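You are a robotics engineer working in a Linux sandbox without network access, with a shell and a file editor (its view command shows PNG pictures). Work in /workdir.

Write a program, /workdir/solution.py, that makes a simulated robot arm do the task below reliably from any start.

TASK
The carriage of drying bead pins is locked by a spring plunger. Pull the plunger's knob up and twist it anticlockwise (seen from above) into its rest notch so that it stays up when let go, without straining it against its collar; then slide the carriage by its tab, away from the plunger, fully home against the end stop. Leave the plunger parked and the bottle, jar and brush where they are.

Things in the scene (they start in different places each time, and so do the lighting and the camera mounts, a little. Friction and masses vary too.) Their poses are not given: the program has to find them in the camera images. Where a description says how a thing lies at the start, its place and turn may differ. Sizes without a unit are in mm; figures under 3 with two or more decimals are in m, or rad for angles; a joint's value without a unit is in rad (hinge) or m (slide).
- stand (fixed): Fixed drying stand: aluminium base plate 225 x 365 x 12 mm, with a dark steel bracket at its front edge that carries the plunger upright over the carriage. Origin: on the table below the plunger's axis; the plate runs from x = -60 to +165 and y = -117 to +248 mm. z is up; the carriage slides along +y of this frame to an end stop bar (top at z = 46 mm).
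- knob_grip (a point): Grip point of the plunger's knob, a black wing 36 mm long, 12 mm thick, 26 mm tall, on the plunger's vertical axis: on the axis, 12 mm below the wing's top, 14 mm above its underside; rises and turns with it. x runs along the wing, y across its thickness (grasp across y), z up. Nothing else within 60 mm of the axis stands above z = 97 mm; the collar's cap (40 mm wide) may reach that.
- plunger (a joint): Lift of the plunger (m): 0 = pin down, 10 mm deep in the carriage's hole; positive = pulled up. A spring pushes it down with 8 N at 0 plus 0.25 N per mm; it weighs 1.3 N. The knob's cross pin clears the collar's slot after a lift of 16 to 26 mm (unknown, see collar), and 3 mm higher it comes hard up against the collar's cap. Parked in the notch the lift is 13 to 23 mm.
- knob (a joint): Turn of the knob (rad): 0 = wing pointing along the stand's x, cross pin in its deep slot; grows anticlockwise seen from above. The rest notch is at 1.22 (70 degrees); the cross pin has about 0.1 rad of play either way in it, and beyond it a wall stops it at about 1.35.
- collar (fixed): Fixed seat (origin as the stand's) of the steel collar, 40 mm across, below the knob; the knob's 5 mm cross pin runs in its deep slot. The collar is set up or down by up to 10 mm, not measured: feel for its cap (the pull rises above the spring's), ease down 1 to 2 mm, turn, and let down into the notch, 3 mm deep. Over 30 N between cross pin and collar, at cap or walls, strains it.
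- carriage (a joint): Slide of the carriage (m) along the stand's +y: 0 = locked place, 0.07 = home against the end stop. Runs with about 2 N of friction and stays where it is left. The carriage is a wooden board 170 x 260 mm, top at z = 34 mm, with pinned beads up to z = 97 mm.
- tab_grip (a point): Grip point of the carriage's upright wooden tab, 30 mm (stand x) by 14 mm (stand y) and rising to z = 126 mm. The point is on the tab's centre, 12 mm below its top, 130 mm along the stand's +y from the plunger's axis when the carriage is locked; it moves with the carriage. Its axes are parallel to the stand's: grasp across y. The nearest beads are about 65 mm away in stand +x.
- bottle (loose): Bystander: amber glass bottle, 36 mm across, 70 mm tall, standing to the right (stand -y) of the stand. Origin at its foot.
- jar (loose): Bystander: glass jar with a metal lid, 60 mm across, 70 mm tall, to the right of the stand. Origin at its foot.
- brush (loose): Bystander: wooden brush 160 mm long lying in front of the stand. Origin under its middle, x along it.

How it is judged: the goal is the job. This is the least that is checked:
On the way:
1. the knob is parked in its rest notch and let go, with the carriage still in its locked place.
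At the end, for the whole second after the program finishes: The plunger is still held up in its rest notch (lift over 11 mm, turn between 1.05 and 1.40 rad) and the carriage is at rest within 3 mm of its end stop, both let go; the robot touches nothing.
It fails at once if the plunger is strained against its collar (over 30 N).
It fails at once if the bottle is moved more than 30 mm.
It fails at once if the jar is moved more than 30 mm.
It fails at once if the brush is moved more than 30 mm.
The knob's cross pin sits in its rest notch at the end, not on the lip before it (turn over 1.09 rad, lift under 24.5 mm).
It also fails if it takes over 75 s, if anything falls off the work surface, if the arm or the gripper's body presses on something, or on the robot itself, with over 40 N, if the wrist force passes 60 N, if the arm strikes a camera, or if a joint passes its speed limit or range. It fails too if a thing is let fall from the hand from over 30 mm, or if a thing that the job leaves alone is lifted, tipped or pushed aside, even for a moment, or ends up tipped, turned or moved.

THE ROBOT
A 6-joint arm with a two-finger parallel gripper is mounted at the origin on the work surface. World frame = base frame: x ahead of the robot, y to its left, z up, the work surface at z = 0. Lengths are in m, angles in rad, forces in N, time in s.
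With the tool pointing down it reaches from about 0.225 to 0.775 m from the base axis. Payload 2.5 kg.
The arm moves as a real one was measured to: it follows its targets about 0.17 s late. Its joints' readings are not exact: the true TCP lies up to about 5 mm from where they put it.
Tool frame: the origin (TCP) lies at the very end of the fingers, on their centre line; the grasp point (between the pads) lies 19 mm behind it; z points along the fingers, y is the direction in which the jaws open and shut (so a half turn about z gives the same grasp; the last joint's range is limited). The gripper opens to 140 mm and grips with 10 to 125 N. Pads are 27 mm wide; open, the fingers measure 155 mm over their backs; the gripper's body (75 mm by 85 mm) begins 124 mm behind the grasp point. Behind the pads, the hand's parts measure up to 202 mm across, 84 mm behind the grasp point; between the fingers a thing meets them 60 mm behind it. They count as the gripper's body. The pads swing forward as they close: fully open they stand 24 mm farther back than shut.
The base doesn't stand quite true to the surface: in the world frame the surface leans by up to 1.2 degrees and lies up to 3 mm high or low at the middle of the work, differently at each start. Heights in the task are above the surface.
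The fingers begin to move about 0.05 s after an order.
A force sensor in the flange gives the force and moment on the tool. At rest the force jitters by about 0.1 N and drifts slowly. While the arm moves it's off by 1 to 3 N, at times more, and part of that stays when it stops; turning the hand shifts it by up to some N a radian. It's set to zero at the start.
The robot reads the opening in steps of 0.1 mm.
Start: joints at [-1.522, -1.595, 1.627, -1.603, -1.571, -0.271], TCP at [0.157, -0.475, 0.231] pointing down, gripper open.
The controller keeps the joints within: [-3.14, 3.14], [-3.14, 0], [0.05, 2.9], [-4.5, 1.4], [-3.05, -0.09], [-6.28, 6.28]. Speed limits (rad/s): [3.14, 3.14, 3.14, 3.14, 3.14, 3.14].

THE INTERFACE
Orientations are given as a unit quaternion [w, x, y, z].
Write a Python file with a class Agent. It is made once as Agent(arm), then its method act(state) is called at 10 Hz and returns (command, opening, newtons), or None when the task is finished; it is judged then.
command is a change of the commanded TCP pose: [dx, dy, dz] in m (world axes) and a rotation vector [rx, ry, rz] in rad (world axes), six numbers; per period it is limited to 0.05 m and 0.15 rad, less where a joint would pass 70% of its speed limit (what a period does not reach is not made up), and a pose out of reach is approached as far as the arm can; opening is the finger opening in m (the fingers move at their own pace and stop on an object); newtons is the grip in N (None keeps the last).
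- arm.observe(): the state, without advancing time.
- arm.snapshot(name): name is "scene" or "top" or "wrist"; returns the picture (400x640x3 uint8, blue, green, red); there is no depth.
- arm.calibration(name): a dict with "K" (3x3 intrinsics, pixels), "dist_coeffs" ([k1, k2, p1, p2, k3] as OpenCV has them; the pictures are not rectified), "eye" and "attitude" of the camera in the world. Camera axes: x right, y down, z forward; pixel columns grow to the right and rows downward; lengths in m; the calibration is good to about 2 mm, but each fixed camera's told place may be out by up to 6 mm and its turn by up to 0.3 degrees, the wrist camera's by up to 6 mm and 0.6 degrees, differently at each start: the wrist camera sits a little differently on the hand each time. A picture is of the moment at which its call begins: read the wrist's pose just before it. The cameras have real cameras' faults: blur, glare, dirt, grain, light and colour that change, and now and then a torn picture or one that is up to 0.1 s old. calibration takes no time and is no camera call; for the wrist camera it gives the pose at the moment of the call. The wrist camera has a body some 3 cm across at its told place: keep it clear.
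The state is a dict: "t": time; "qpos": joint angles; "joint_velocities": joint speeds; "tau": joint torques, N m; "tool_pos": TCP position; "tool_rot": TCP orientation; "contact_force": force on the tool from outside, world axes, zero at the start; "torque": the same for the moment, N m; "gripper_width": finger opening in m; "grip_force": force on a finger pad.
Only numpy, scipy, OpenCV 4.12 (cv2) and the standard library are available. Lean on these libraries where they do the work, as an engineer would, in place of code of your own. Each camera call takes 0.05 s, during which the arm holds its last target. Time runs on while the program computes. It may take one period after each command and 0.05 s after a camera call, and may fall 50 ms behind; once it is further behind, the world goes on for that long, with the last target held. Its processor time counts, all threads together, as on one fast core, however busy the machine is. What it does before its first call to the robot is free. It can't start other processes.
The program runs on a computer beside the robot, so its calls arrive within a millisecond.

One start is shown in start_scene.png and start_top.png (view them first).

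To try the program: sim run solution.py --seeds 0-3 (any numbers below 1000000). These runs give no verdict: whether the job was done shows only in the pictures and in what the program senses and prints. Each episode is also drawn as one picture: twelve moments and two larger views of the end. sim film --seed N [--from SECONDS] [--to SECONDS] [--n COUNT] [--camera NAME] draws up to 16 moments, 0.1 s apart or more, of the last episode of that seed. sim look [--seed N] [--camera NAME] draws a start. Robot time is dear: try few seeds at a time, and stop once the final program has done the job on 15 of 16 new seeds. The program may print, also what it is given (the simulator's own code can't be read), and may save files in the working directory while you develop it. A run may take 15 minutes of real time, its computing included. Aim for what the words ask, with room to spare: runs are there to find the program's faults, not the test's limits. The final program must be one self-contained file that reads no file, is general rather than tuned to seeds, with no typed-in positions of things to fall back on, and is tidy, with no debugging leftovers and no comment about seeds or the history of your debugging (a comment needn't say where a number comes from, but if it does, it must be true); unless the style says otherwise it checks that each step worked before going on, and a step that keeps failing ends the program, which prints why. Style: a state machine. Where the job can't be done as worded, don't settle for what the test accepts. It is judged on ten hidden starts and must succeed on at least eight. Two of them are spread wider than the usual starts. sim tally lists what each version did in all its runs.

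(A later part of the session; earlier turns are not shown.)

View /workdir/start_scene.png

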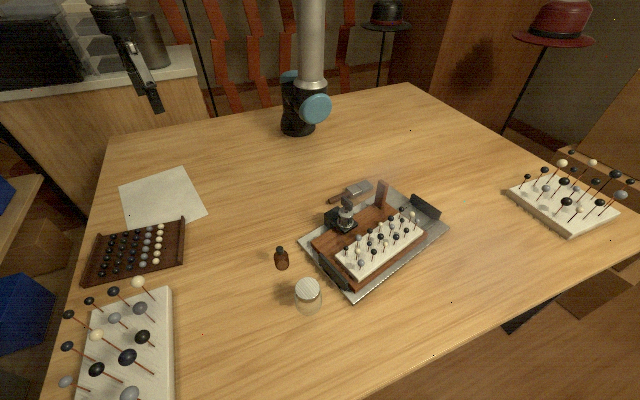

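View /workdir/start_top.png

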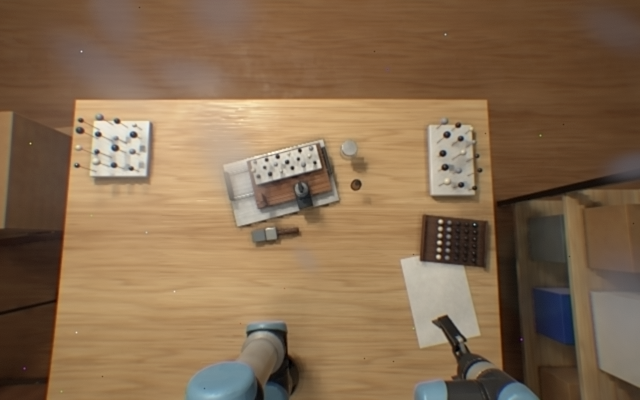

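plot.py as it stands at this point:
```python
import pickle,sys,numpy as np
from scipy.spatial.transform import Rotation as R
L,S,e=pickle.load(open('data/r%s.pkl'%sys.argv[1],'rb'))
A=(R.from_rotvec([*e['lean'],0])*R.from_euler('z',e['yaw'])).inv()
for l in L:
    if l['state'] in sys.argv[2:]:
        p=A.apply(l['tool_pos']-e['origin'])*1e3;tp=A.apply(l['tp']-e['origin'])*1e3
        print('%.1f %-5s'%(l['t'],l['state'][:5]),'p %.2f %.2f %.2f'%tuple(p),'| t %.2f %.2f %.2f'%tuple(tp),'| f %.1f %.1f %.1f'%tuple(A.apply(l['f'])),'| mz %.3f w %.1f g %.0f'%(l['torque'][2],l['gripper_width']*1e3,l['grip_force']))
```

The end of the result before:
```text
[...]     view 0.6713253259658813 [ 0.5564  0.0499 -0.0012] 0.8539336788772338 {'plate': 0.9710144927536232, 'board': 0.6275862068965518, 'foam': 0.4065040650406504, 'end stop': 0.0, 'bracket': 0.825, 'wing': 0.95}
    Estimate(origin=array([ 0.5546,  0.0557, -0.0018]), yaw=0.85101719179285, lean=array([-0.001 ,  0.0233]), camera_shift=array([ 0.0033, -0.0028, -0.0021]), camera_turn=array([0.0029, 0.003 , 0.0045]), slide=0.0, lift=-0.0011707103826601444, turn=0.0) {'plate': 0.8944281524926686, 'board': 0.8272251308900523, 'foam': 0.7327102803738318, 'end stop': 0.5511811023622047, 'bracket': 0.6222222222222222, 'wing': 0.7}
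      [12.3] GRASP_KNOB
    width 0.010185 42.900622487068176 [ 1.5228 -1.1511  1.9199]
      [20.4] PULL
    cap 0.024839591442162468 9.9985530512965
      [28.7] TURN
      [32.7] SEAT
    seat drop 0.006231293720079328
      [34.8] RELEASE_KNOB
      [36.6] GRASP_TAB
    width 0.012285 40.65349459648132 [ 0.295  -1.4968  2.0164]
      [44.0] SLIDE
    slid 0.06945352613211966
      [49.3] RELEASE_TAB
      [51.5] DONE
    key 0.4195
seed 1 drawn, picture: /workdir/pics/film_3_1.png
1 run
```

```bash
cd /workdir; python3 plot.py 0.4195 GRASP_KNOB PULL TURN SEAT RELEASE_KNOB | tail -n +20; python3 plot.py 0.4195 SLIDE RELEASE_TAB
```

View /workdir/pics/film_3_1.png

```text
14.7 GRASP p -0.46 0.50 190.13 | t -0.03 0.04 190.01 | f 0.5 -0.5 -0.4 | mz 0.186 w 45.0 g 0
14.8 GRASP p -0.26 0.28 190.05 | t 0.00 -0.00 190.00 | f 0.1 -0.4 -0.7 | mz 0.174 w 45.0 g 0
14.9 GRASP p -0.10 0.12 190.05 | t 0.00 -0.00 190.00 | f 0.3 -0.1 -0.2 | mz 0.191 w 45.0 g 0
15.0 GRASP p -0.03 0.08 190.01 | t 0.00 -0.00 190.00 | f -0.1 -0.2 0.1 | mz 0.191 w 45.0 g 0
15.1 GRASP p -0.01 0.02 190.00 | t 0.00 -0.00 190.00 | f -0.0 -0.3 -0.2 | mz 0.180 w 45.0 g 0
15.2 GRASP p 0.01 0.02 190.00 | t 0.00 -0.00 190.00 | f -0.6 -0.4 0.1 | mz 0.176 w 45.0 g 0
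15.3 GRASP p 0.02 0.02 190.01 | t 0.00 -0.00 190.00 | f -0.6 0.0 -0.3 | mz 0.185 w 45.0 g 0
15.4 GRASP p 0.01 0.02 190.00 | t 0.00 -0.00 190.00 | f -0.7 -0.5 -0.3 | mz 0.185 w 45.0 g 0
15.5 GRASP p 0.01 0.03 190.01 | t 0.00 -0.00 190.00 | f -0.6 -0.4 -0.3 | mz 0.191 w 45.0 g 0
15.6 GRASP p 0.00 0.02 190.00 | t 0.00 -0.00 190.00 | f -0.5 -0.5 -0.2 | mz 0.183 w 45.0 g 0
15.7 GRASP p 0.01 -0.02 190.03 | t 0.00 -0.00 190.00 | f -0.7 -0.5 -0.0 | mz 0.176 w 45.0 g 0
15.8 GRASP p -0.01 -0.00 190.02 | t 0.00 0.00 189.70 | f 0.0 0.0 0.0 | mz 0.173 w 45.0 g 0
15.9 GRASP p 0.01 0.01 189.98 | t -0.00 0.00 188.79 | f -0.2 0.0 0.1 | mz 0.192 w 45.0 g 0
16.0 GRASP p 0.02 0.02 189.77 | t -0.00 0.00 187.30 | f -0.3 0.2 0.3 | mz 0.189 w 45.0 g 0
16.1 GRASP p -0.00 -0.01 189.14 | t -0.00 0.00 185.24 | f -0.5 0.1 0.3 | mz 0.183 w 45.0 g 0
16.2 GRASP p 0.03 0.02 187.99 | t -0.00 0.00 182.65 | f -0.2 0.4 0.6 | mz 0.195 w 45.0 g 0
16.3 GRASP p 0.04 0.01 186.25 | t -0.00 0.00 179.57 | f 0.8 0.5 0.5 | mz 0.201 w 45.0 g 0
16.4 GRASP p 0.03 -0.01 184.02 | t -0.00 0.00 176.04 | f -0.1 -0.2 1.0 | mz 0.171 w 45.0 g 0
16.5 GRASP p 0.03 -0.01 181.20 | t -0.00 0.00 172.13 | f 0.1 0.5 0.0 | mz 0.187 w 45.0 g 0
16.6 GRASP p 0.02 0.01 177.96 | t -0.00 0.00 167.89 | f 0.8 0.2 0.5 | mz 0.188 w 45.0 g 0
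16.7 GRASP p 0.01 -0.01 174.34 | t -0.00 0.00 163.40 | f -0.2 0.5 0.8 | mz 0.194 w 45.0 g 0
16.8 GRASP p -0.01 -0.02 170.31 | t -0.00 0.00 158.71 | f 0.4 -0.5 0.1 | mz 0.175 w 45.0 g 0
16.9 GRASP p 0.00 -0.03 166.01 | t 0.00 0.00 153.92 | f 0.5 0.2 -0.0 | mz 0.184 w 45.0 g 0
17.0 GRASP p 0.01 -0.02 161.48 | t -0.00 0.00 149.08 | f -0.1 0.1 0.6 | mz 0.186 w 45.0 g 0
17.1 GRASP p 0.02 -0.01 156.76 | t 0.00 -0.00 144.29 | f 0.4 -0.1 0.0 | mz 0.187 w 45.0 g 0
17.2 GRASP p 0.03 -0.02 151.98 | t 0.00 -0.00 139.60 | f 1.4 0.3 0.3 | mz 0.190 w 45.0 g 0
17.3 GRASP p 0.02 -0.03 147.20 | t 0.00 -0.00 135.11 | f 0.0 0.1 0.9 | mz 0.179 w 45.0 g 0
17.4 GRASP p 0.02 -0.01 142.47 | t 0.00 0.00 130.87 | f 0.3 -0.3 -0.4 | mz 0.190 w 45.0 g 0
17.5 GRASP p 0.00 -0.02 137.90 | t 0.00 -0.00 126.96 | f 0.8 -0.0 0.7 | mz 0.191 w 45.0 g 0
17.6 GRASP p -0.00 -0.04 133.54 | t 0.00 -0.00 123.43 | f 0.6 0.5 0.1 | mz 0.194 w 45.0 g 0
17.7 GRASP p -0.00 0.00 129.43 | t 0.00 -0.00 120.35 | f 0.3 0.4 0.2 | mz 0.199 w 45.0 g 0
17.8 GRASP p -0.01 -0.00 125.72 | t 0.00 -0.00 117.76 | f 0.8 0.7 0.6 | mz 0.208 w 45.0 g 0
17.9 GRASP p -0.00 0.03 122.39 | t 0.00 -0.00 115.70 | f 0.6 -0.2 0.6 | mz 0.192 w 45.0 g 0
18.0 GRASP p 0.00 0.01 119.54 | t 0.00 0.00 114.21 | f 0.3 0.4 0.3 | mz 0.196 w 45.0 g 0
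18.1 GRASP p -0.02 0.01 117.14 | t -0.00 0.00 113.30 | f 0.8 0.5 0.9 | mz 0.193 w 45.0 g 0
18.2 GRASP p 0.02 0.02 115.37 | t -0.00 0.00 113.00 | f 0.2 -0.5 0.7 | mz 0.173 w 45.0 g 0
18.3 GRASP p -0.01 0.01 114.09 | t -0.00 0.00 113.00 | f 0.5 -0.6 0.6 | mz 0.178 w 45.0 g 0
18.4 GRASP p -0.01 0.03 113.40 | t -0.00 0.00 113.00 | f 0.1 -0.3 1.1 | mz 0.165 w 45.0 g 0
18.5 GRASP p -0.00 0.01 113.11 | t -0.00 0.00 113.00 | f -0.1 -0.1 1.0 | mz 0.174 w 45.0 g 0
18.6 GRASP p -0.01 0.01 113.03 | t -0.00 0.00 113.00 | f 0.3 0.0 0.6 | mz 0.183 w 45.0 g 0
18.7 GRASP p 0.02 0.03 113.02 | t -0.00 0.00 113.00 | f -0.0 -0.0 0.4 | mz 0.173 w 45.0 g 0
18.8 GRASP p 0.01 0.04 112.98 | t -0.00 0.00 113.00 | f -0.1 -0.2 0.6 | mz 0.183 w 45.0 g 0
18.9 GRASP p -0.01 0.00 113.01 | t -0.00 0.00 113.00 | f -0.0 0.0 0.0 | mz 0.178 w 45.0 g 0
19.0 GRASP p 0.01 0.00 113.03 | t -0.00 0.00 113.00 | f 0.1 -0.2 0.1 | mz 0.178 w 35.1 g 0
19.1 GRASP p 0.07 -0.20 113.12 | t 0.03 -0.08 113.00 | f 2.6 -6.2 4.8 | mz 0.207 w 10.6 g 27
19.2 GRASP p 0.15 -0.42 113.23 | t 0.05 -0.12 113.00 | f 1.6 -3.5 0.7 | mz 0.207 w 10.2 g 43
19.3 GRASP p 0.16 -0.46 113.22 | t 0.07 -0.16 113.00 | f 1.4 -3.4 0.6 | mz 0.206 w 10.2 g 43
19.4 GRASP p 0.17 -0.49 113.22 | t 0.08 -0.19 113.00 | f 1.2 -3.1 0.9 | mz 0.199 w 10.2 g 43
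19.5 GRASP p 0.19 -0.47 113.23 | t 0.09 -0.22 113.00 | f 1.6 -2.8 1.0 | mz 0.200 w 10.2 g 43
19.6 GRASP p 0.17 -0.55 113.24 | t 0.11 -0.25 113.00 | f 1.3 -2.8 1.2 | mz 0.197 w 10.2 g 43
19.7 GRASP p 0.21 -0.52 113.24 | t 0.12 -0.27 113.00 | f 0.9 -2.3 1.5 | mz 0.203 w 10.2 g 43
19.8 GRASP p 0.19 -0.59 113.27 | t 0.12 -0.29 113.00 | f 0.8 -2.5 1.1 | mz 0.194 w 10.2 g 43
19.9 GRASP p 0.25 -0.54 113.23 | t 0.13 -0.31 113.00 | f 1.0 -2.3 1.5 | mz 0.188 w 10.2 g 43
20.0 GRASP p 0.23 -0.55 113.23 | t 0.14 -0.33 113.00 | f 0.5 -2.2 1.5 | mz 0.185 w 10.2 g 43
20.1 GRASP p 0.23 -0.60 113.28 | t 0.14 -0.34 113.00 | f 0.3 -2.1 1.6 | mz 0.187 w 10.2 g 43
20.2 GRASP p 0.21 -0.59 113.22 | t 0.14 -0.35 113.00 | f 0.5 -1.6 1.8 | mz 0.189 w 10.2 g 43
20.3 GRASP p 0.22 -0.62 113.25 | t 0.15 -0.36 113.00 | f 0.7 -1.6 1.9 | mz 0.183 w 10.2 g 43
20.4 PULL  p 0.22 -0.59 113.23 | t 0.15 -0.38 113.80 | f 0.1 -1.9 2.0 | mz 0.182 w 10.2 g 43
20.5 PULL  p 0.20 -0.58 113.26 | t 0.15 -0.39 114.60 | f 0.8 -2.0 0.0 | mz 0.192 w 10.2 g 43
20.6 PULL  p 0.12 -0.46 113.35 | t 0.17 -0.43 115.40 | f 1.6 -3.6 -6.4 | mz 0.191 w 10.2 g 42
20.7 PULL  p 0.08 -0.43 113.67 | t 0.20 -0.50 116.20 | f 2.5 -5.1 -9.4 | mz 0.199 w 10.2 g 42
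20.8 PULL  p 0.09 -0.42 114.32 | t 0.23 -0.55 117.00 | f 2.4 -4.4 -9.6 | mz 0.203 w 10.2 g 42
20.9 PULL  p 0.08 -0.43 115.03 | t 0.25 -0.60 117.80 | f 2.0 -4.4 -10.8 | mz 0.192 w 10.2 g 42
21.0 PULL  p 0.07 -0.49 115.86 | t 0.29 -0.65 118.60 | f 2.8 -4.3 -10.6 | mz 0.194 w 10.2 g 42
21.1 PULL  p 0.10 -0.45 116.58 | t 0.31 -0.70 119.40 | f 2.1 -4.1 -10.7 | mz 0.193 w 10.2 g 42
21.2 PULL  p 0.11 -0.49 117.35 | t 0.35 -0.75 120.20 | f 2.9 -4.3 -11.6 | mz 0.194 w 10.2 g 42
21.3 PULL  p 0.14 -0.50 118.12 | t 0.38 -0.79 121.00 | f 3.0 -3.4 -11.5 | mz 0.204 w 10.2 g 42
21.4 PULL  p 0.13 -0.53 118.89 | t 0.41 -0.83 121.80 | f 2.1 -3.4 -11.7 | mz 0.200 w 10.2 g 42
21.5 PULL  p 0.18 -0.52 119.67 | t 0.43 -0.86 122.60 | f 2.5 -2.8 -11.4 | mz 0.208 w 10.2 g 42
21.6 PULL  p 0.16 -0.54 120.43 | t 0.46 -0.89 123.40 | f 2.3 -2.8 -11.7 | mz 0.197 w 10.2 g 42
21.7 PULL  p 0.17 -0.54 121.21 | t 0.48 -0.92 124.20 | f 2.1 -2.7 -12.0 | mz 0.200 w 10.2 g 42
21.8 PULL  p 0.21 -0.54 122.00 | t 0.51 -0.96 125.00 | f 2.4 -3.0 -12.4 | mz 0.199 w 10.2 g 42
21.9 PULL  p 0.18 -0.56 122.75 | t 0.53 -0.98 125.80 | f 2.2 -2.6 -12.4 | mz 0.207 w 10.2 g 42
22.0 PULL  p 0.23 -0.55 123.53 | t 0.55 -1.00 126.60 | f 1.5 -2.1 -13.3 | mz 0.223 w 10.2 g 41
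22.1 PULL  p 0.23 -0.53 124.28 | t 0.57 -1.03 127.40 | f 2.1 -2.5 -13.1 | mz 0.198 w 10.2 g 41
22.2 PULL  p 0.22 -0.59 125.08 | t 0.59 -1.05 128.20 | f 1.9 -2.1 -13.6 | mz 0.208 w 10.2 g 41
22.3 PULL  p 0.25 -0.59 125.87 | t 0.61 -1.08 129.00 | f 1.8 -2.8 -13.0 | mz 0.195 w 10.2 g 41
22.4 PULL  p 0.24 -0.58 126.63 | t 0.62 -1.10 129.20 | f 1.4 -2.2 -13.3 | mz 0.197 w 10.2 g 41
22.5 PULL  p 0.26 -0.57 127.35 | t 0.64 -1.12 129.40 | f 2.0 -1.9 -13.5 | mz 0.184 w 10.2 g 41
22.6 PULL  p 0.28 -0.60 127.84 | t 0.65 -1.13 129.60 | f 1.9 -1.2 -13.2 | mz 0.202 w 10.2 g 41
22.7 PULL  p 0.25 -0.63 128.12 | t 0.67 -1.14 129.80 | f 1.7 -1.5 -13.1 | mz 0.202 w 10.2 g 41
22.8 PULL  p 0.30 -0.62 128.34 | t 0.69 -1.16 130.00 | f 2.1 -1.8 -13.3 | mz 0.197 w 10.2 g 41
22.9 PULL  p 0.30 -0.62 128.52 | t 0.71 -1.17 130.20 | f 2.0 -1.6 -13.1 | mz 0.203 w 10.2 g 41
23.0 PULL  p 0.29 -0.64 128.73 | t 0.72 -1.19 130.40 | f 1.7 -1.6 -13.6 | mz 0.201 w 10.2 g 41
23.1 PULL  p 0.32 -0.63 128.91 | t 0.74 -1.19 130.60 | f 2.1 -0.9 -13.0 | mz 0.213 w 10.2 g 41
23.2 PULL  p 0.33 -0.65 129.10 | t 0.75 -1.20 130.80 | f 1.7 -1.2 -13.4 | mz 0.210 w 10.2 g 41
23.3 PULL  p 0.31 -0.66 129.31 | t 0.76 -1.21 131.00 | f 1.5 -1.2 -13.4 | mz 0.210 w 10.2 g 41
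23.4 PULL  p 0.33 -0.63 129.49 | t 0.77 -1.22 131.20 | f 1.3 -1.4 -13.3 | mz 0.204 w 10.2 g 41
23.5 PULL  p 0.34 -0.66 129.70 | t 0.78 -1.23 131.40 | f 1.5 -1.3 -13.7 | mz 0.218 w 10.2 g 41
23.6 PULL  p 0.33 -0.67 129.88 | t 0.80 -1.24 131.60 | f 1.7 -1.4 -13.6 | mz 0.209 w 10.2 g 41
23.7 PULL  p 0.33 -0.65 130.04 | t 0.81 -1.25 131.80 | f 1.2 -1.1 -13.6 | mz 0.202 w 10.2 g 41
23.8 PULL  p 0.35 -0.67 130.28 | t 0.82 -1.26 132.00 | f 1.5 -1.2 -13.7 | mz 0.196 w 10.2 g 41
23.9 PULL  p 0.35 -0.66 130.43 | t 0.83 -1.27 132.20 | f 1.5 -1.3 -13.7 | mz 0.197 w 10.2 g 41
24.0 PULL  p 0.32 -0.69 130.63 | t 0.84 -1.28 132.40 | f 1.4 -1.6 -14.2 | mz 0.211 w 10.2 g 41
24.1 PULL  p 0.34 -0.65 130.80 | t 0.84 -1.29 132.60 | f 1.0 -1.2 -14.4 | mz 0.196 w 10.2 g 41
24.2 PULL  p 0.35 -0.68 131.06 | t 0.85 -1.30 132.80 | f 1.0 -1.2 -13.7 | mz 0.202 w 10.2 g 41
24.3 PULL  p 0.37 -0.67 131.20 | t 0.85 -1.30 133.00 | f 1.0 -1.1 -13.9 | mz 0.206 w 10.2 g 41
24.4 PULL  p 0.38 -0.69 131.43 | t 0.86 -1.31 133.20 | f 1.1 -1.0 -14.2 | mz 0.216 w 10.2 g 41
24.5 PULL  p 0.38 -0.66 131.60 | t 0.86 -1.31 133.40 | f 0.7 -1.1 -14.6 | mz 0.196 w 10.2 g 41
24.6 PULL  p 0.38 -0.65 131.80 | t 0.86 -1.31 133.60 | f 0.7 -1.0 -14.6 | mz 0.215 w 10.2 g 41
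24.7 PULL  p 0.37 -0.66 131.99 | t 0.87 -1.32 133.80 | f 1.1 -1.0 -14.8 | mz 0.197 w 10.2 g 41
24.8 PULL  p 0.38 -0.68 132.20 | t 0.88 -1.33 134.00 | f 1.2 -1.3 -14.5 | mz 0.208 w 10.2 g 41
24.9 PULL  p 0.35 -0.71 132.38 | t 0.88 -1.33 134.20 | f 0.8 -1.0 -14.6 | mz 0.208 w 10.2 g 41
25.0 PULL  p 0.36 -0.70 132.54 | t 0.88 -1.33 134.40 | f 0.9 -1.1 -15.1 | mz 0.208 w 10.2 g 41
25.1 PULL  p 0.38 -0.69 132.78 | t 0.89 -1.34 134.60 | f 1.1 -1.3 -14.6 | mz 0.205 w 10.2 g 41
25.2 PULL  p 0.37 -0.71 132.96 | t 0.90 -1.35 134.80 | f 1.4 -1.4 -14.4 | mz 0.194 w 10.2 g 41
25.3 PULL  p 0.37 -0.68 133.14 | t 0.91 -1.36 135.00 | f 1.0 -1.1 -14.3 | mz 0.199 w 10.2 g 41
25.4 PULL  p 0.39 -0.68 133.33 | t 0.91 -1.36 135.20 | f 0.9 -0.8 -15.1 | mz 0.204 w 10.2 g 41
25.5 PULL  p 0.40 -0.69 133.53 | t 0.91 -1.36 135.40 | f 1.3 -0.9 -14.8 | mz 0.206 w 10.2 g 41
25.6 PULL  p 0.37 -0.70 133.73 | t 0.92 -1.37 135.60 | f 0.9 -0.9 -15.0 | mz 0.205 w 10.2 g 41
25.7 PULL  p 0.37 -0.72 133.92 | t 0.92 -1.37 135.80 | f 1.0 -1.1 -15.2 | mz 0.202 w 10.2 g 41
25.8 PULL  p 0.40 -0.69 134.14 | t 0.93 -1.38 136.00 | f 1.2 -1.2 -14.8 | mz 0.199 w 10.2 g 41
25.9 PULL  p 0.37 -0.70 134.30 | t 0.94 -1.39 136.20 | f 1.5 -0.9 -15.0 | mz 0.203 w 10.2 g 41
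26.0 PULL  p 0.39 -0.67 134.51 | t 0.95 -1.39 136.40 | f 1.3 -1.0 -15.6 | mz 0.195 w 10.2 g 41
26.1 PULL  p 0.38 -0.69 134.71 | t 0.95 -1.40 136.60 | f 0.9 -1.5 -15.2 | mz 0.197 w 10.2 g 41
26.2 PULL  p 0.41 -0.71 134.91 | t 0.96 -1.41 136.80 | f 0.8 -1.0 -15.6 | mz 0.192 w 10.2 g 41
26.3 PULL  p 0.38 -0.72 135.10 | t 0.96 -1.41 137.00 | f 1.0 -1.3 -15.4 | mz 0.208 w 10.2 g 41
26.4 PULL  p 0.39 -0.71 135.31 | t 0.97 -1.42 137.20 | f 0.8 -1.1 -15.9 | mz 0.192 w 10.2 g 41
26.5 PULL  p 0.39 -0.72 135.49 | t 0.97 -1.42 137.40 | f 0.9 -0.9 -15.7 | mz 0.202 w 10.2 g 41
26.6 PULL  p 0.39 -0.74 135.73 | t 0.97 -1.43 137.60 | f 0.4 -1.3 -15.9 | mz 0.194 w 10.2 g 41
26.7 PULL  p 0.39 -0.70 135.84 | t 0.97 -1.43 137.80 | f 0.3 -1.3 -15.6 | mz 0.198 w 10.2 g 41
26.8 PULL  p 0.40 -0.74 136.08 | t 0.97 -1.43 138.00 | f 0.2 -1.2 -15.7 | mz 0.192 w 10.2 g 41
26.9 PULL  p 0.42 -0.74 136.30 | t 0.97 -1.43 138.20 | f 0.3 -1.0 -15.4 | mz 0.200 w 10.2 g 41
27.0 PULL  p 0.36 -0.74 136.42 | t 0.97 -1.43 138.40 | f 0.3 -1.1 -16.0 | mz 0.195 w 10.2 g 41
27.1 PULL  p 0.42 -0.72 136.64 | t 0.97 -1.44 138.60 | f 0.7 -1.1 -16.0 | mz 0.182 w 10.2 g 41
27.2 PULL  p 0.41 -0.72 136.86 | t 0.97 -1.44 138.80 | f 0.2 -1.4 -15.9 | mz 0.189 w 10.2 g 41
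27.3 PULL  p 0.39 -0.72 137.03 | t 0.98 -1.45 139.00 | f 0.6 -1.4 -16.4 | mz 0.198 w 10.2 g 41
27.4 PULL  p 0.41 -0.75 137.24 | t 0.98 -1.45 139.20 | f 0.2 -1.1 -16.4 | mz 0.198 w 10.2 g 41
27.5 PULL  p 0.41 -0.72 137.44 | t 0.98 -1.45 139.40 | f 0.4 -1.0 -16.2 | mz 0.192 w 10.2 g 41
27.6 PULL  p 0.41 -0.70 137.63 | t 0.98 -1.46 139.60 | f 0.3 -1.1 -16.4 | mz 0.196 w 10.2 g 41
27.7 PULL  p 0.40 -0.72 137.84 | t 0.98 -1.46 139.80 | f 0.1 -1.3 -16.4 | mz 0.192 w 10.2 g 41
27.8 PULL  p 0.37 -0.72 138.01 | t 0.98 -1.46 140.00 | f 0.2 -0.9 -16.2 | mz 0.205 w 10.2 g 41
27.9 PULL  p 0.35 -0.69 138.09 | t 0.98 -1.47 140.20 | f 0.8 -1.6 -19.7 | mz 0.199 w 10.2 g 41
28.0 PULL  p 0.34 -0.64 138.07 | t 0.98 -1.47 136.37 | f 1.5 -2.3 -21.6 | mz 0.205 w 10.2 g 41
28.1 PULL  p 0.38 -0.70 137.99 | t 0.98 -1.47 136.37 | f 0.7 -1.4 -15.7 | mz 0.202 w 10.2 g 41
28.2 PULL  p 0.41 -0.74 136.63 | t 0.98 -1.47 136.37 | f 0.2 -0.9 -14.9 | mz 0.193 w 10.2 g 41
28.3 PULL  p 0.39 -0.75 135.58 | t 0.98 -1.47 136.37 | f 0.0 -1.4 -15.0 | mz 0.188 w 10.2 g 41
28.4 PULL  p 0.39 -0.75 135.16 | t 0.98 -1.47 136.37 | f 0.3 -1.4 -15.3 | mz 0.184 w 10.2 g 41
28.5 PULL  p 0.38 -0.72 135.00 | t 0.98 -1.47 136.37 | f 0.3 -1.5 -14.9 | mz 0.185 w 10.2 g 41
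28.6 PULL  p 0.39 -0.72 134.95 | t 0.98 -1.47 136.37 | f 0.1 -1.5 -15.0 | mz 0.178 w 10.2 g 41
28.7 TURN  p 0.42 -0.76 135.01 | t 0.98 -1.48 136.37 | f 0.2 -1.4 -15.1 | mz 0.181 w 10.2 g 41
28.8 TURN  p 0.43 -0.74 134.98 | t 0.98 -1.49 136.37 | f -0.2 -1.6 -15.0 | mz 0.148 w 10.2 g 41
28.9 TURN  p 0.42 -0.76 134.99 | t 0.98 -1.49 136.37 | f 0.4 -0.5 -15.0 | mz 0.177 w 10.2 g 41
29.0 TURN  p 0.40 -0.74 134.99 | t 0.98 -1.49 136.37 | f 0.6 -0.7 -14.6 | mz 0.157 w 10.2 g 41
29.1 TURN  p 0.39 -0.72 134.97 | t 0.98 -1.49 136.37 | f 0.4 -0.5 -14.5 | mz 0.169 w 10.2 g 41
29.2 TURN  p 0.41 -0.72 134.98 | t 0.98 -1.49 136.37 | f 0.1 0.1 -14.9 | mz 0.171 w 10.2 g 41
29.3 TURN  p 0.37 -0.70 134.91 | t 0.98 -1.49 136.37 | f -0.1 0.2 -14.6 | mz 0.168 w 10.2 g 41
29.4 TURN  p 0.40 -0.70 134.94 | t 0.98 -1.49 136.37 | f 0.3 0.5 -14.4 | mz 0.168 w 10.2 g 41
29.5 TURN  p 0.37 -0.67 134.92 | t 0.98 -1.49 136.37 | f 0.3 0.5 -14.8 | mz 0.165 w 10.2 g 41
29.6 TURN  p 0.38 -0.70 134.94 | t 0.98 -1.49 136.37 | f 0.4 -0.3 -14.6 | mz 0.163 w 10.2 g 41
29.7 TURN  p 0.40 -0.66 134.93 | t 0.98 -1.49 136.37 | f 0.4 0.0 -15.1 | mz 0.154 w 10.2 g 41
29.8 TURN  p 0.39 -0.61 134.92 | t 0.98 -1.48 136.37 | f -0.9 1.3 -14.8 | mz 0.162 w 10.2 g 41
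29.9 TURN  p 0.41 -0.64 134.99 | t 0.98 -1.48 136.37 | f -0.4 0.7 -14.1 | mz 0.138 w 10.2 g 41
30.0 TURN  p 0.39 -0.60 135.00 | t 0.98 -1.47 136.37 | f -0.4 1.3 -13.7 | mz 0.159 w 10.2 g 41
30.1 TURN  p 0.40 -0.60 135.02 | t 0.98 -1.47 136.37 | f -0.7 0.7 -12.7 | mz 0.147 w 10.2 g 41
30.2 TURN  p 0.39 -0.58 134.99 | t 0.98 -1.47 136.37 | f -0.2 1.6 -13.6 | mz 0.153 w 10.2 g 41
30.3 TURN  p 0.37 -0.59 135.00 | t 0.98 -1.46 136.37 | f -0.4 1.2 -13.7 | mz 0.143 w 10.2 g 41
30.4 TURN  p 0.39 -0.56 135.00 | t 0.98 -1.46 136.37 | f 0.0 1.0 -12.8 | mz 0.135 w 10.2 g 41
30.5 TURN  p 0.36 -0.58 135.00 | t 0.98 -1.46 136.37 | f 0.3 1.3 -13.1 | mz 0.148 w 10.2 g 41
30.6 TURN  p 0.34 -0.58 134.99 | t 0.98 -1.46 136.37 | f -0.5 0.8 -13.7 | mz 0.134 w 10.2 g 41
30.7 TURN  p 0.33 -0.56 135.00 | t 0.97 -1.45 136.37 | f -0.6 1.7 -13.1 | mz 0.136 w 10.2 g 41
30.8 TURN  p 0.34 -0.53 135.04 | t 0.96 -1.42 136.37 | f -1.4 2.4 -13.1 | mz 0.127 w 10.2 g 41
30.9 TURN  p 0.30 -0.51 134.98 | t 0.95 -1.41 136.37 | f -1.2 1.6 -13.0 | mz 0.132 w 10.2 g 41
31.0 TURN  p 0.29 -0.51 135.00 | t 0.94 -1.40 136.37 | f -1.0 1.1 -13.2 | mz 0.122 w 10.2 g 41
31.1 TURN  p 0.30 -0.49 135.00 | t 0.94 -1.39 136.37 | f -0.9 1.6 -13.5 | mz 0.129 w 10.2 g 41
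31.2 TURN  p 0.29 -0.49 135.01 | t 0.93 -1.38 136.37 | f -1.2 2.1 -13.0 | mz 0.130 w 10.2 g 41
31.3 TURN  p 0.29 -0.46 135.00 | t 0.92 -1.37 136.37 | f -1.8 0.9 -12.7 | mz 0.123 w 10.1 g 41
31.4 TURN  p 0.27 -0.43 134.95 | t 0.91 -1.36 136.37 | f -1.2 1.3 -13.6 | mz 0.121 w 10.1 g 41
31.5 TURN  p 0.22 -0.43 134.87 | t 0.90 -1.35 136.37 | f -1.0 1.3 -14.4 | mz 0.121 w 10.1 g 41
31.6 TURN  p 0.19 -0.42 134.86 | t 0.89 -1.34 136.37 | f -1.3 1.7 -15.0 | mz 0.125 w 10.1 g 41
31.7 TURN  p 0.20 -0.39 134.86 | t 0.89 -1.33 136.37 | f -0.9 1.7 -15.7 | mz 0.111 w 10.1 g 41
31.8 TURN  p 0.18 -0.37 134.85 | t 0.88 -1.32 136.37 | f -1.3 1.6 -15.2 | mz 0.112 w 10.1 g 41
31.9 TURN  p 0.16 -0.38 134.87 | t 0.86 -1.30 136.37 | f -1.5 2.1 -14.6 | mz 0.099 w 10.1 g 41
32.0 TURN  p 0.14 -0.35 134.84 | t 0.86 -1.28 136.37 | f -0.8 1.9 -14.5 | mz 0.099 w 10.1 g 41
32.1 TURN  p 0.12 -0.37 134.85 | t 0.84 -1.27 136.37 | f -1.6 1.8 -15.3 | mz 0.104 w 10.1 g 41
32.2 TURN  p 0.09 -0.34 134.85 | t 0.83 -1.26 136.37 | f -1.7 1.3 -15.2 | mz 0.099 w 10.1 g 41
32.3 TURN  p 0.08 -0.34 134.84 | t 0.81 -1.25 136.37 | f -1.9 1.0 -14.3 | mz 0.099 w 10.1 g 41
32.4 TURN  p 0.07 -0.33 134.83 | t 0.81 -1.24 136.37 | f -0.9 1.8 -14.7 | mz 0.093 w 10.1 g 41
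32.5 TURN  p 0.06 -0.33 134.87 | t 0.80 -1.22 136.37 | f -1.3 1.6 -14.3 | mz 0.093 w 10.1 g 41
32.6 TURN  p 0.06 -0.33 134.87 | t 0.79 -1.21 136.37 | f -1.2 1.5 -14.5 | mz 0.097 w 10.1 g 41
32.7 SEAT  p 0.07 -0.33 134.88 | t 0.77 -1.20 136.12 | f -1.6 1.8 -14.7 | mz 0.103 w 10.1 g 41
32.8 SEAT  p 0.08 -0.31 134.87 | t 0.76 -1.18 135.87 | f -1.5 2.0 -14.5 | mz 0.102 w 10.1 g 41
32.9 SEAT  p 0.06 -0.30 134.74 | t 0.75 -1.16 135.62 | f -1.5 1.8 -14.0 | mz 0.118 w 10.1 g 41
33.0 SEAT  p 0.03 -0.32 134.51 | t 0.74 -1.15 135.37 | f -1.5 1.5 -13.9 | mz 0.097 w 10.1 g 41
33.1 SEAT  p 0.06 -0.28 134.31 | t 0.72 -1.14 135.12 | f -1.5 1.5 -14.2 | mz 0.104 w 10.1 g 41
33.2 SEAT  p 0.04 -0.28 134.07 | t 0.71 -1.13 134.87 | f -1.5 1.3 -13.9 | mz 0.109 w 10.1 g 41
33.3 SEAT  p 0.03 -0.32 133.83 | t 0.70 -1.12 134.62 | f -1.6 1.3 -14.2 | mz 0.106 w 10.1 g 41
33.4 SEAT  p 0.02 -0.30 133.58 | t 0.69 -1.11 134.37 | f -1.8 1.2 -14.0 | mz 0.109 w 10.1 g 41
33.5 SEAT  p -0.01 -0.30 133.37 | t 0.67 -1.11 134.12 | f -1.7 0.8 -14.2 | mz 0.103 w 10.1 g 41
33.6 SEAT  p -0.01 -0.30 133.11 | t 0.66 -1.10 133.87 | f -1.6 1.1 -13.8 | mz 0.111 w 10.2 g 41
33.7 SEAT  p -0.01 -0.27 132.84 | t 0.66 -1.09 133.62 | f -1.2 1.1 -13.9 | mz 0.106 w 10.2 g 41
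33.8 SEAT  p -0.02 -0.28 132.61 | t 0.65 -1.09 133.37 | f -1.3 1.1 -14.1 | mz 0.101 w 10.2 g 41
33.9 SEAT  p -0.03 -0.28 132.39 | t 0.64 -1.08 133.12 | f -1.4 1.0 -13.8 | mz 0.109 w 10.2 g 41
34.0 SEAT  p -0.01 -0.27 132.12 | t 0.63 -1.08 132.87 | f -1.3 0.4 -14.1 | mz 0.112 w 10.2 g 41
34.1 SEAT  p 0.04 -0.29 131.96 | t 0.62 -1.07 132.62 | f -1.9 1.1 -11.1 | mz 0.106 w 10.2 g 42
34.2 SEAT  p 0.02 -0.33 131.90 | t 0.59 -1.05 132.37 | f -2.3 2.1 -8.6 | mz 0.091 w 10.2 g 42
34.3 SEAT  p 0.05 -0.40 131.91 | t 0.57 -1.01 132.12 | f -2.6 3.0 -5.5 | mz 0.100 w 10.2 g 42
34.4 SEAT  p 0.08 -0.43 131.84 | t 0.57 -1.01 132.12 | f -3.6 3.5 -2.8 | mz 0.083 w 10.2 g 42
34.5 SEAT  p 0.09 -0.45 131.83 | t 0.57 -1.01 132.12 | f -3.7 4.2 -0.7 | mz 0.092 w 10.2 g 43
34.6 SEAT  p 0.09 -0.45 131.80 | t 0.57 -1.01 132.12 | f -3.9 4.5 0.3 | mz 0.097 w 10.2 g 43
34.7 SEAT  p 0.10 -0.43 131.77 | t 0.57 -1.01 132.12 | f -4.2 4.6 0.4 | mz 0.090 w 10.2 g 43
34.8 RELEA p 0.09 -0.44 131.78 | t 0.57 -1.01 132.12 | f -3.6 4.5 0.4 | mz 0.081 w 10.2 g 43
34.9 RELEA p 0.36 -0.72 131.84 | t 0.57 -1.01 132.12 | f 0.9 -0.5 0.2 | mz 0.118 w 20.1 g 0
35.0 RELEA p 0.57 -1.02 132.11 | t 0.57 -1.01 132.12 | f 0.4 0.2 0.3 | mz 0.122 w 43.7 g 0
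35.1 RELEA p 0.56 -0.99 132.15 | t 0.57 -1.01 132.12 | f 0.2 0.5 -0.3 | mz 0.120 w 45.0 g 0
35.2 RELEA p 0.55 -1.01 132.11 | t 0.57 -1.01 132.12 | f 0.5 0.0 -0.1 | mz 0.119 w 45.0 g 0
35.3 RELEA p 0.57 -1.02 132.13 | t 0.57 -1.01 134.33 | f 0.4 0.2 0.2 | mz 0.108 w 45.0 g 0
35.4 RELEA p 0.51 -0.97 132.30 | t 0.57 -1.01 140.60 | f 0.6 0.3 -0.3 | mz 0.129 w 45.0 g 0
35.5 RELEA p 0.53 -0.92 133.75 | t 0.57 -1.01 149.99 | f 0.6 0.6 -0.1 | mz 0.113 w 45.0 g 0
35.6 RELEA p 0.53 -0.92 138.05 | t 0.57 -1.01 161.06 | f 0.4 0.2 -1.2 | mz 0.117 w 45.0 g 0
35.7 RELEA p 0.55 -0.96 145.44 | t 0.57 -1.01 172.14 | f 0.8 0.1 -0.8 | mz 0.102 w 45.0 g 0
35.8 RELEA p 0.60 -1.02 155.03 | t 0.57 -1.01 181.52 | f 0.9 0.4 -0.5 | mz 0.116 w 45.0 g 0
35.9 RELEA p 0.66 -1.13 165.53 | t 0.57 -1.01 187.80 | f 0.4 0.5 -0.4 | mz 0.121 w 45.0 g 0
36.0 RELEA p 0.67 -1.15 175.35 | t 0.57 -1.01 190.00 | f 0.5 0.5 0.5 | mz 0.118 w 45.0 g 0
36.1 RELEA p 0.68 -1.17 182.96 | t 0.57 -1.01 190.00 | f 1.0 0.1 -0.3 | mz 0.109 w 45.0 g 0
36.2 RELEA p 0.65 -1.11 187.41 | t 0.57 -1.01 190.00 | f 0.2 0.5 -0.2 | mz 0.124 w 45.0 g 0
36.3 RELEA p 0.63 -1.06 189.20 | t 0.57 -1.01 190.00 | f 0.5 0.7 -0.3 | mz 0.120 w 45.0 g 0
36.4 RELEA p 0.59 -1.02 189.75 | t 0.57 -1.01 190.00 | f 0.5 0.5 0.1 | mz 0.113 w 45.0 g 0
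36.5 RELEA p 0.54 -1.03 189.90 | t 0.57 -1.01 190.00 | f 0.4 0.6 -0.7 | mz 0.119 w 45.0 g 0
44.0 SLIDE p -0.04 129.82 99.21 | t -0.12 132.50 99.00 | f -1.0 -1.2 2.0 | mz 0.194 w 12.3 g 41
44.1 SLIDE p 0.01 129.96 99.24 | t -0.12 135.00 99.00 | f -0.4 -2.6 1.1 | mz 0.185 w 12.3 g 41
44.2 SLIDE p 0.00 131.26 99.23 | t -0.12 137.50 99.00 | f 0.3 -2.1 1.0 | mz 0.222 w 12.3 g 41
44.3 SLIDE p 0.05 133.42 99.21 | t -0.11 140.00 99.00 | f 0.9 -1.9 -0.2 | mz 0.209 w 12.3 g 40
44.4 SLIDE p 0.05 135.78 99.20 | t -0.10 142.50 99.00 | f 1.1 -1.5 0.0 | mz 0.212 w 12.3 g 40
44.5 SLIDE p 0.03 138.26 99.14 | t -0.09 145.00 99.00 | f 1.5 -2.3 0.1 | mz 0.203 w 12.3 g 40
44.6 SLIDE p 0.06 140.73 99.17 | t -0.08 147.50 99.00 | f 1.0 -2.9 -1.2 | mz 0.208 w 12.3 g 40
44.7 SLIDE p 0.08 143.21 99.18 | t -0.06 150.00 99.00 | f 1.5 -2.7 -1.4 | mz 0.189 w 12.3 g 40
44.8 SLIDE p 0.09 145.74 99.16 | t -0.05 152.50 99.00 | f 1.2 -2.3 -1.5 | mz 0.199 w 12.3 g 40
44.9 SLIDE p 0.10 148.26 99.13 | t -0.05 155.00 99.00 | f 0.8 -2.9 -0.6 | mz 0.199 w 12.3 g 40
45.0 SLIDE p 0.12 150.76 99.13 | t -0.03 157.50 99.00 | f 1.1 -2.8 -1.3 | mz 0.190 w 12.3 g 40
45.1 SLIDE p 0.14 153.31 99.13 | t -0.02 160.00 99.00 | f 1.4 -1.7 -1.4 | mz 0.199 w 12.3 g 40
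45.2 SLIDE p 0.14 155.79 99.14 | t -0.01 162.50 99.00 | f 1.3 -1.8 -0.6 | mz 0.206 w 12.3 g 40
45.3 SLIDE p 0.15 158.29 99.10 | t 0.01 165.00 99.00 | f 1.9 -2.1 -0.7 | mz 0.199 w 12.3 g 40
45.4 SLIDE p 0.17 160.78 99.11 | t 0.03 167.50 99.00 | f 2.3 -2.6 -1.3 | mz 0.200 w 12.3 g 40
45.5 SLIDE p 0.18 163.31 99.07 | t 0.05 170.00 99.00 | f 2.2 -2.2 -1.4 | mz 0.189 w 12.3 g 40
45.6 SLIDE p 0.16 165.81 99.06 | t 0.07 172.50 99.00 | f 1.4 -2.7 -1.8 | mz 0.194 w 12.3 g 40
45.7 SLIDE p 0.19 168.33 99.05 | t 0.08 175.00 99.00 | f 1.2 -2.4 -1.8 | mz 0.194 w 12.3 g 40
45.8 SLIDE p 0.22 170.81 99.08 | t 0.10 177.50 99.00 | f 1.7 -2.6 -2.0 | mz 0.188 w 12.3 g 40
45.9 SLIDE p 0.23 173.32 99.05 | t 0.10 180.00 99.00 | f 1.1 -1.9 -2.1 | mz 0.206 w 12.3 g 40
46.0 SLIDE p 0.23 175.86 99.04 | t 0.12 182.50 99.00 | f 1.7 -2.0 -2.3 | mz 0.201 w 12.3 g 40
46.1 SLIDE p 0.24 178.34 99.03 | t 0.14 185.00 99.00 | f 1.7 -1.6 -3.2 | mz 0.197 w 12.3 g 40
46.2 SLIDE p 0.24 180.86 99.01 | t 0.15 187.50 99.00 | f 1.1 -2.1 -3.6 | mz 0.200 w 12.3 g 40
46.3 SLIDE p 0.26 183.34 99.02 | t 0.16 190.00 99.00 | f 1.6 -2.0 -2.5 | mz 0.199 w 12.3 g 40
46.4 SLIDE p 0.28 185.86 99.00 | t 0.18 192.50 99.00 | f 1.7 -2.5 -3.1 | mz 0.188 w 12.3 g 40
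46.5 SLIDE p 0.27 188.38 98.97 | t 0.20 192.90 99.00 | f 2.3 -2.1 -2.8 | mz 0.194 w 12.3 g 40
46.6 SLIDE p 0.29 190.73 98.99 | t 0.21 193.30 99.00 | f 1.2 -2.1 -3.5 | mz 0.173 w 12.3 g 40
46.7 SLIDE p 0.30 192.09 98.96 | t 0.23 193.70 99.00 | f 1.8 -1.9 -3.2 | mz 0.189 w 12.3 g 40
46.8 SLIDE p 0.31 192.82 98.96 | t 0.25 194.10 99.00 | f 2.0 -2.3 -3.2 | mz 0.191 w 12.3 g 40
46.9 SLIDE p 0.31 193.30 98.96 | t 0.27 194.50 99.00 | f 2.1 -2.3 -2.9 | mz 0.204 w 12.3 g 40
47.0 SLIDE p 0.31 193.75 98.96 | t 0.29 194.90 99.00 | f 1.9 -2.4 -2.5 | mz 0.210 w 12.3 g 40
47.1 SLIDE p 0.35 194.13 98.97 | t 0.31 195.30 99.00 | f 1.8 -1.8 -2.9 | mz 0.209 w 12.3 g 40
47.2 SLIDE p 0.30 194.56 98.93 | t 0.32 195.70 99.00 | f 1.3 -1.7 -3.0 | mz 0.213 w 12.3 g 40
47.3 SLIDE p 0.32 194.95 98.95 | t 0.33 196.10 99.00 | f 1.2 -2.0 -2.9 | mz 0.214 w 12.3 g 40
47.4 SLIDE p 0.35 195.36 98.96 | t 0.33 196.50 99.00 | f 0.8 -2.2 -2.9 | mz 0.224 w 12.3 g 40
47.5 SLIDE p 0.35 195.70 98.99 | t 0.34 196.90 99.00 | f 0.7 -2.1 -2.6 | mz 0.210 w 12.3 g 40
47.6 SLIDE p 0.34 196.17 98.92 | t 0.34 197.30 99.00 | f 0.5 -2.3 -2.7 | mz 0.213 w 12.3 g 40
47.7 SLIDE p 0.36 196.55 98.96 | t 0.35 197.70 99.00 | f 0.6 -2.4 -2.8 | mz 0.203 w 12.3 g 40
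47.8 SLIDE p 0.37 196.96 98.96 | t 0.36 198.10 99.00 | f 1.2 -1.8 -2.6 | mz 0.210 w 12.3 g 40
47.9 SLIDE p 0.34 197.36 98.94 | t 0.37 198.50 99.00 | f 1.4 -2.1 -2.4 | mz 0.209 w 12.3 g 40
48.0 SLIDE p 0.34 197.75 98.92 | t 0.38 198.90 99.00 | f 1.4 -2.3 -2.6 | mz 0.212 w 12.3 g 40
48.1 SLIDE p 0.35 198.15 98.94 | t 0.39 199.30 99.00 | f 1.1 -2.5 -2.4 | mz 0.209 w 12.3 g 40
48.2 SLIDE p 0.38 198.57 98.94 | t 0.41 199.70 99.00 | f 1.4 -2.6 -2.6 | mz 0.201 w 12.3 g 40
48.3 SLIDE p 0.36 198.94 98.93 | t 0.41 200.10 99.00 | f 0.9 -2.5 -2.2 | mz 0.210 w 12.3 g 40
48.4 SLIDE p 0.35 199.11 98.95 | t 0.44 200.50 99.00 | f 1.7 -6.0 -4.7 | mz 0.215 w 12.3 g 40
48.5 SLIDE p 0.38 199.19 98.97 | t 0.47 200.90 99.00 | f 2.6 -9.0 -6.8 | mz 0.248 w 12.3 g 40
48.6 SLIDE p 0.37 199.27 98.96 | t 0.47 199.27 99.00 | f 3.2 -12.2 -8.9 | mz 0.277 w 12.3 g 40
48.7 SLIDE p 0.33 199.26 98.94 | t 0.47 199.27 99.00 | f 2.9 -12.3 -9.1 | mz 0.278 w 12.3 g 40
48.8 SLIDE p 0.34 199.10 98.94 | t 0.47 199.27 99.00 | f 1.3 -7.1 -4.8 | mz 0.252 w 12.3 g 40
48.9 SLIDE p 0.35 199.03 98.92 | t 0.47 199.27 99.00 | f 0.7 -4.9 -3.2 | mz 0.234 w 12.3 g 40
49.0 SLIDE p 0.33 198.99 98.95 | t 0.47 199.27 99.00 | f 0.5 -4.0 -2.3 | mz 0.213 w 12.3 g 40
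49.1 SLIDE p 0.35 198.98 98.96 | t 0.47 199.27 99.00 | f 0.4 -3.8 -2.5 | mz 0.213 w 12.3 g 40
49.2 SLIDE p 0.34 198.96 98.96 | t 0.47 199.27 99.00 | f 0.5 -3.7 -2.4 | mz 0.211 w 12.3 g 40
49.3 RELEA p 0.35 199.00 98.95 | t 0.47 199.27 99.00 | f 0.2 -3.8 -2.3 | mz 0.205 w 12.3 g 40
49.4 RELEA p 0.37 199.23 98.86 | t 0.47 199.27 99.00 | f 0.2 -0.4 -0.4 | mz 0.179 w 22.3 g 0
49.5 RELEA p 0.47 199.28 98.98 | t 0.47 199.27 99.00 | f -0.0 -0.5 -0.2 | mz 0.171 w 44.3 g 0
49.6 RELEA p 0.47 199.27 99.01 | t 0.47 199.27 99.00 | f -0.1 -0.6 -0.3 | mz 0.154 w 45.0 g 0
49.7 RELEA p 0.49 199.29 99.00 | t 0.47 199.27 99.00 | f -0.3 -0.5 -0.2 | mz 0.184 w 45.0 g 0
49.8 RELEA p 0.46 199.30 98.99 | t 0.47 199.27 100.55 | f -0.1 -0.8 -0.2 | mz 0.177 w 45.0 g 0
49.9 RELEA p 0.42 199.29 99.11 | t 0.47 199.27 105.10 | f -0.7 -0.5 -0.6 | mz 0.175 w 45.0 g 0
50.0 RELEA p 0.43 199.32 100.21 | t 0.47 199.27 112.33 | f -0.4 0.3 -0.8 | mz 0.186 w 45.0 g 0
50.1 RELEA p 0.43 199.34 103.34 | t 0.47 199.27 121.75 | f 0.0 0.4 -1.1 | mz 0.185 w 45.0 g 0
50.2 RELEA p 0.42 199.32 108.96 | t 0.47 199.27 132.72 | f 0.1 0.1 -1.3 | mz 0.177 w 45.0 g 0
50.3 RELEA p 0.48 199.32 116.90 | t 0.47 199.27 144.50 | f 0.0 0.9 -1.0 | mz 0.182 w 45.0 g 0
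50.4 RELEA p 0.52 199.25 126.69 | t 0.47 199.27 156.28 | f -0.6 0.1 -0.3 | mz 0.178 w 45.0 g 0
50.5 RELEA p 0.59 199.19 137.73 | t 0.47 199.27 167.25 | f -0.3 -0.4 -0.0 | mz 0.187 w 45.0 g 0
50.6 RELEA p 0.63 199.15 149.21 | t 0.47 199.27 176.67 | f -0.4 0.2 -0.1 | mz 0.165 w 45.0 g 0
50.7 RELEA p 0.63 199.15 160.36 | t 0.47 199.27 183.90 | f 0.8 0.2 -1.2 | mz 0.181 w 45.0 g 0
50.8 RELEA p 0.65 199.17 170.42 | t 0.47 199.27 188.45 | f -0.2 -0.4 -0.2 | mz 0.177 w 45.0 g 0
50.9 RELEA p 0.61 199.14 178.73 | t 0.47 199.27 190.00 | f 0.5 0.3 -0.2 | mz 0.184 w 45.0 g 0
51.0 RELEA p 0.59 199.20 184.70 | t 0.47 199.27 190.00 | f 0.1 0.8 0.2 | mz 0.194 w 45.0 g 0
51.1 RELEA p 0.54 199.22 188.02 | t 0.47 199.27 190.00 | f 0.3 0.3 -0.4 | mz 0.190 w 45.0 g 0
51.2 RELEA p 0.51 199.25 189.35 | t 0.47 199.27 190.00 | f -0.2 0.4 -0.8 | mz 0.196 w 45.0 g 0
51.3 RELEA p 0.49 199.26 189.80 | t 0.47 199.27 190.00 | f -0.1 0.7 -1.5 | mz 0.186 w 45.0 g 0
51.4 RELEA p 0.48 199.28 189.93 | t 0.47 199.27 190.00 | f -0.2 0.7 -1.0 | mz 0.193 w 45.0 g 0
```

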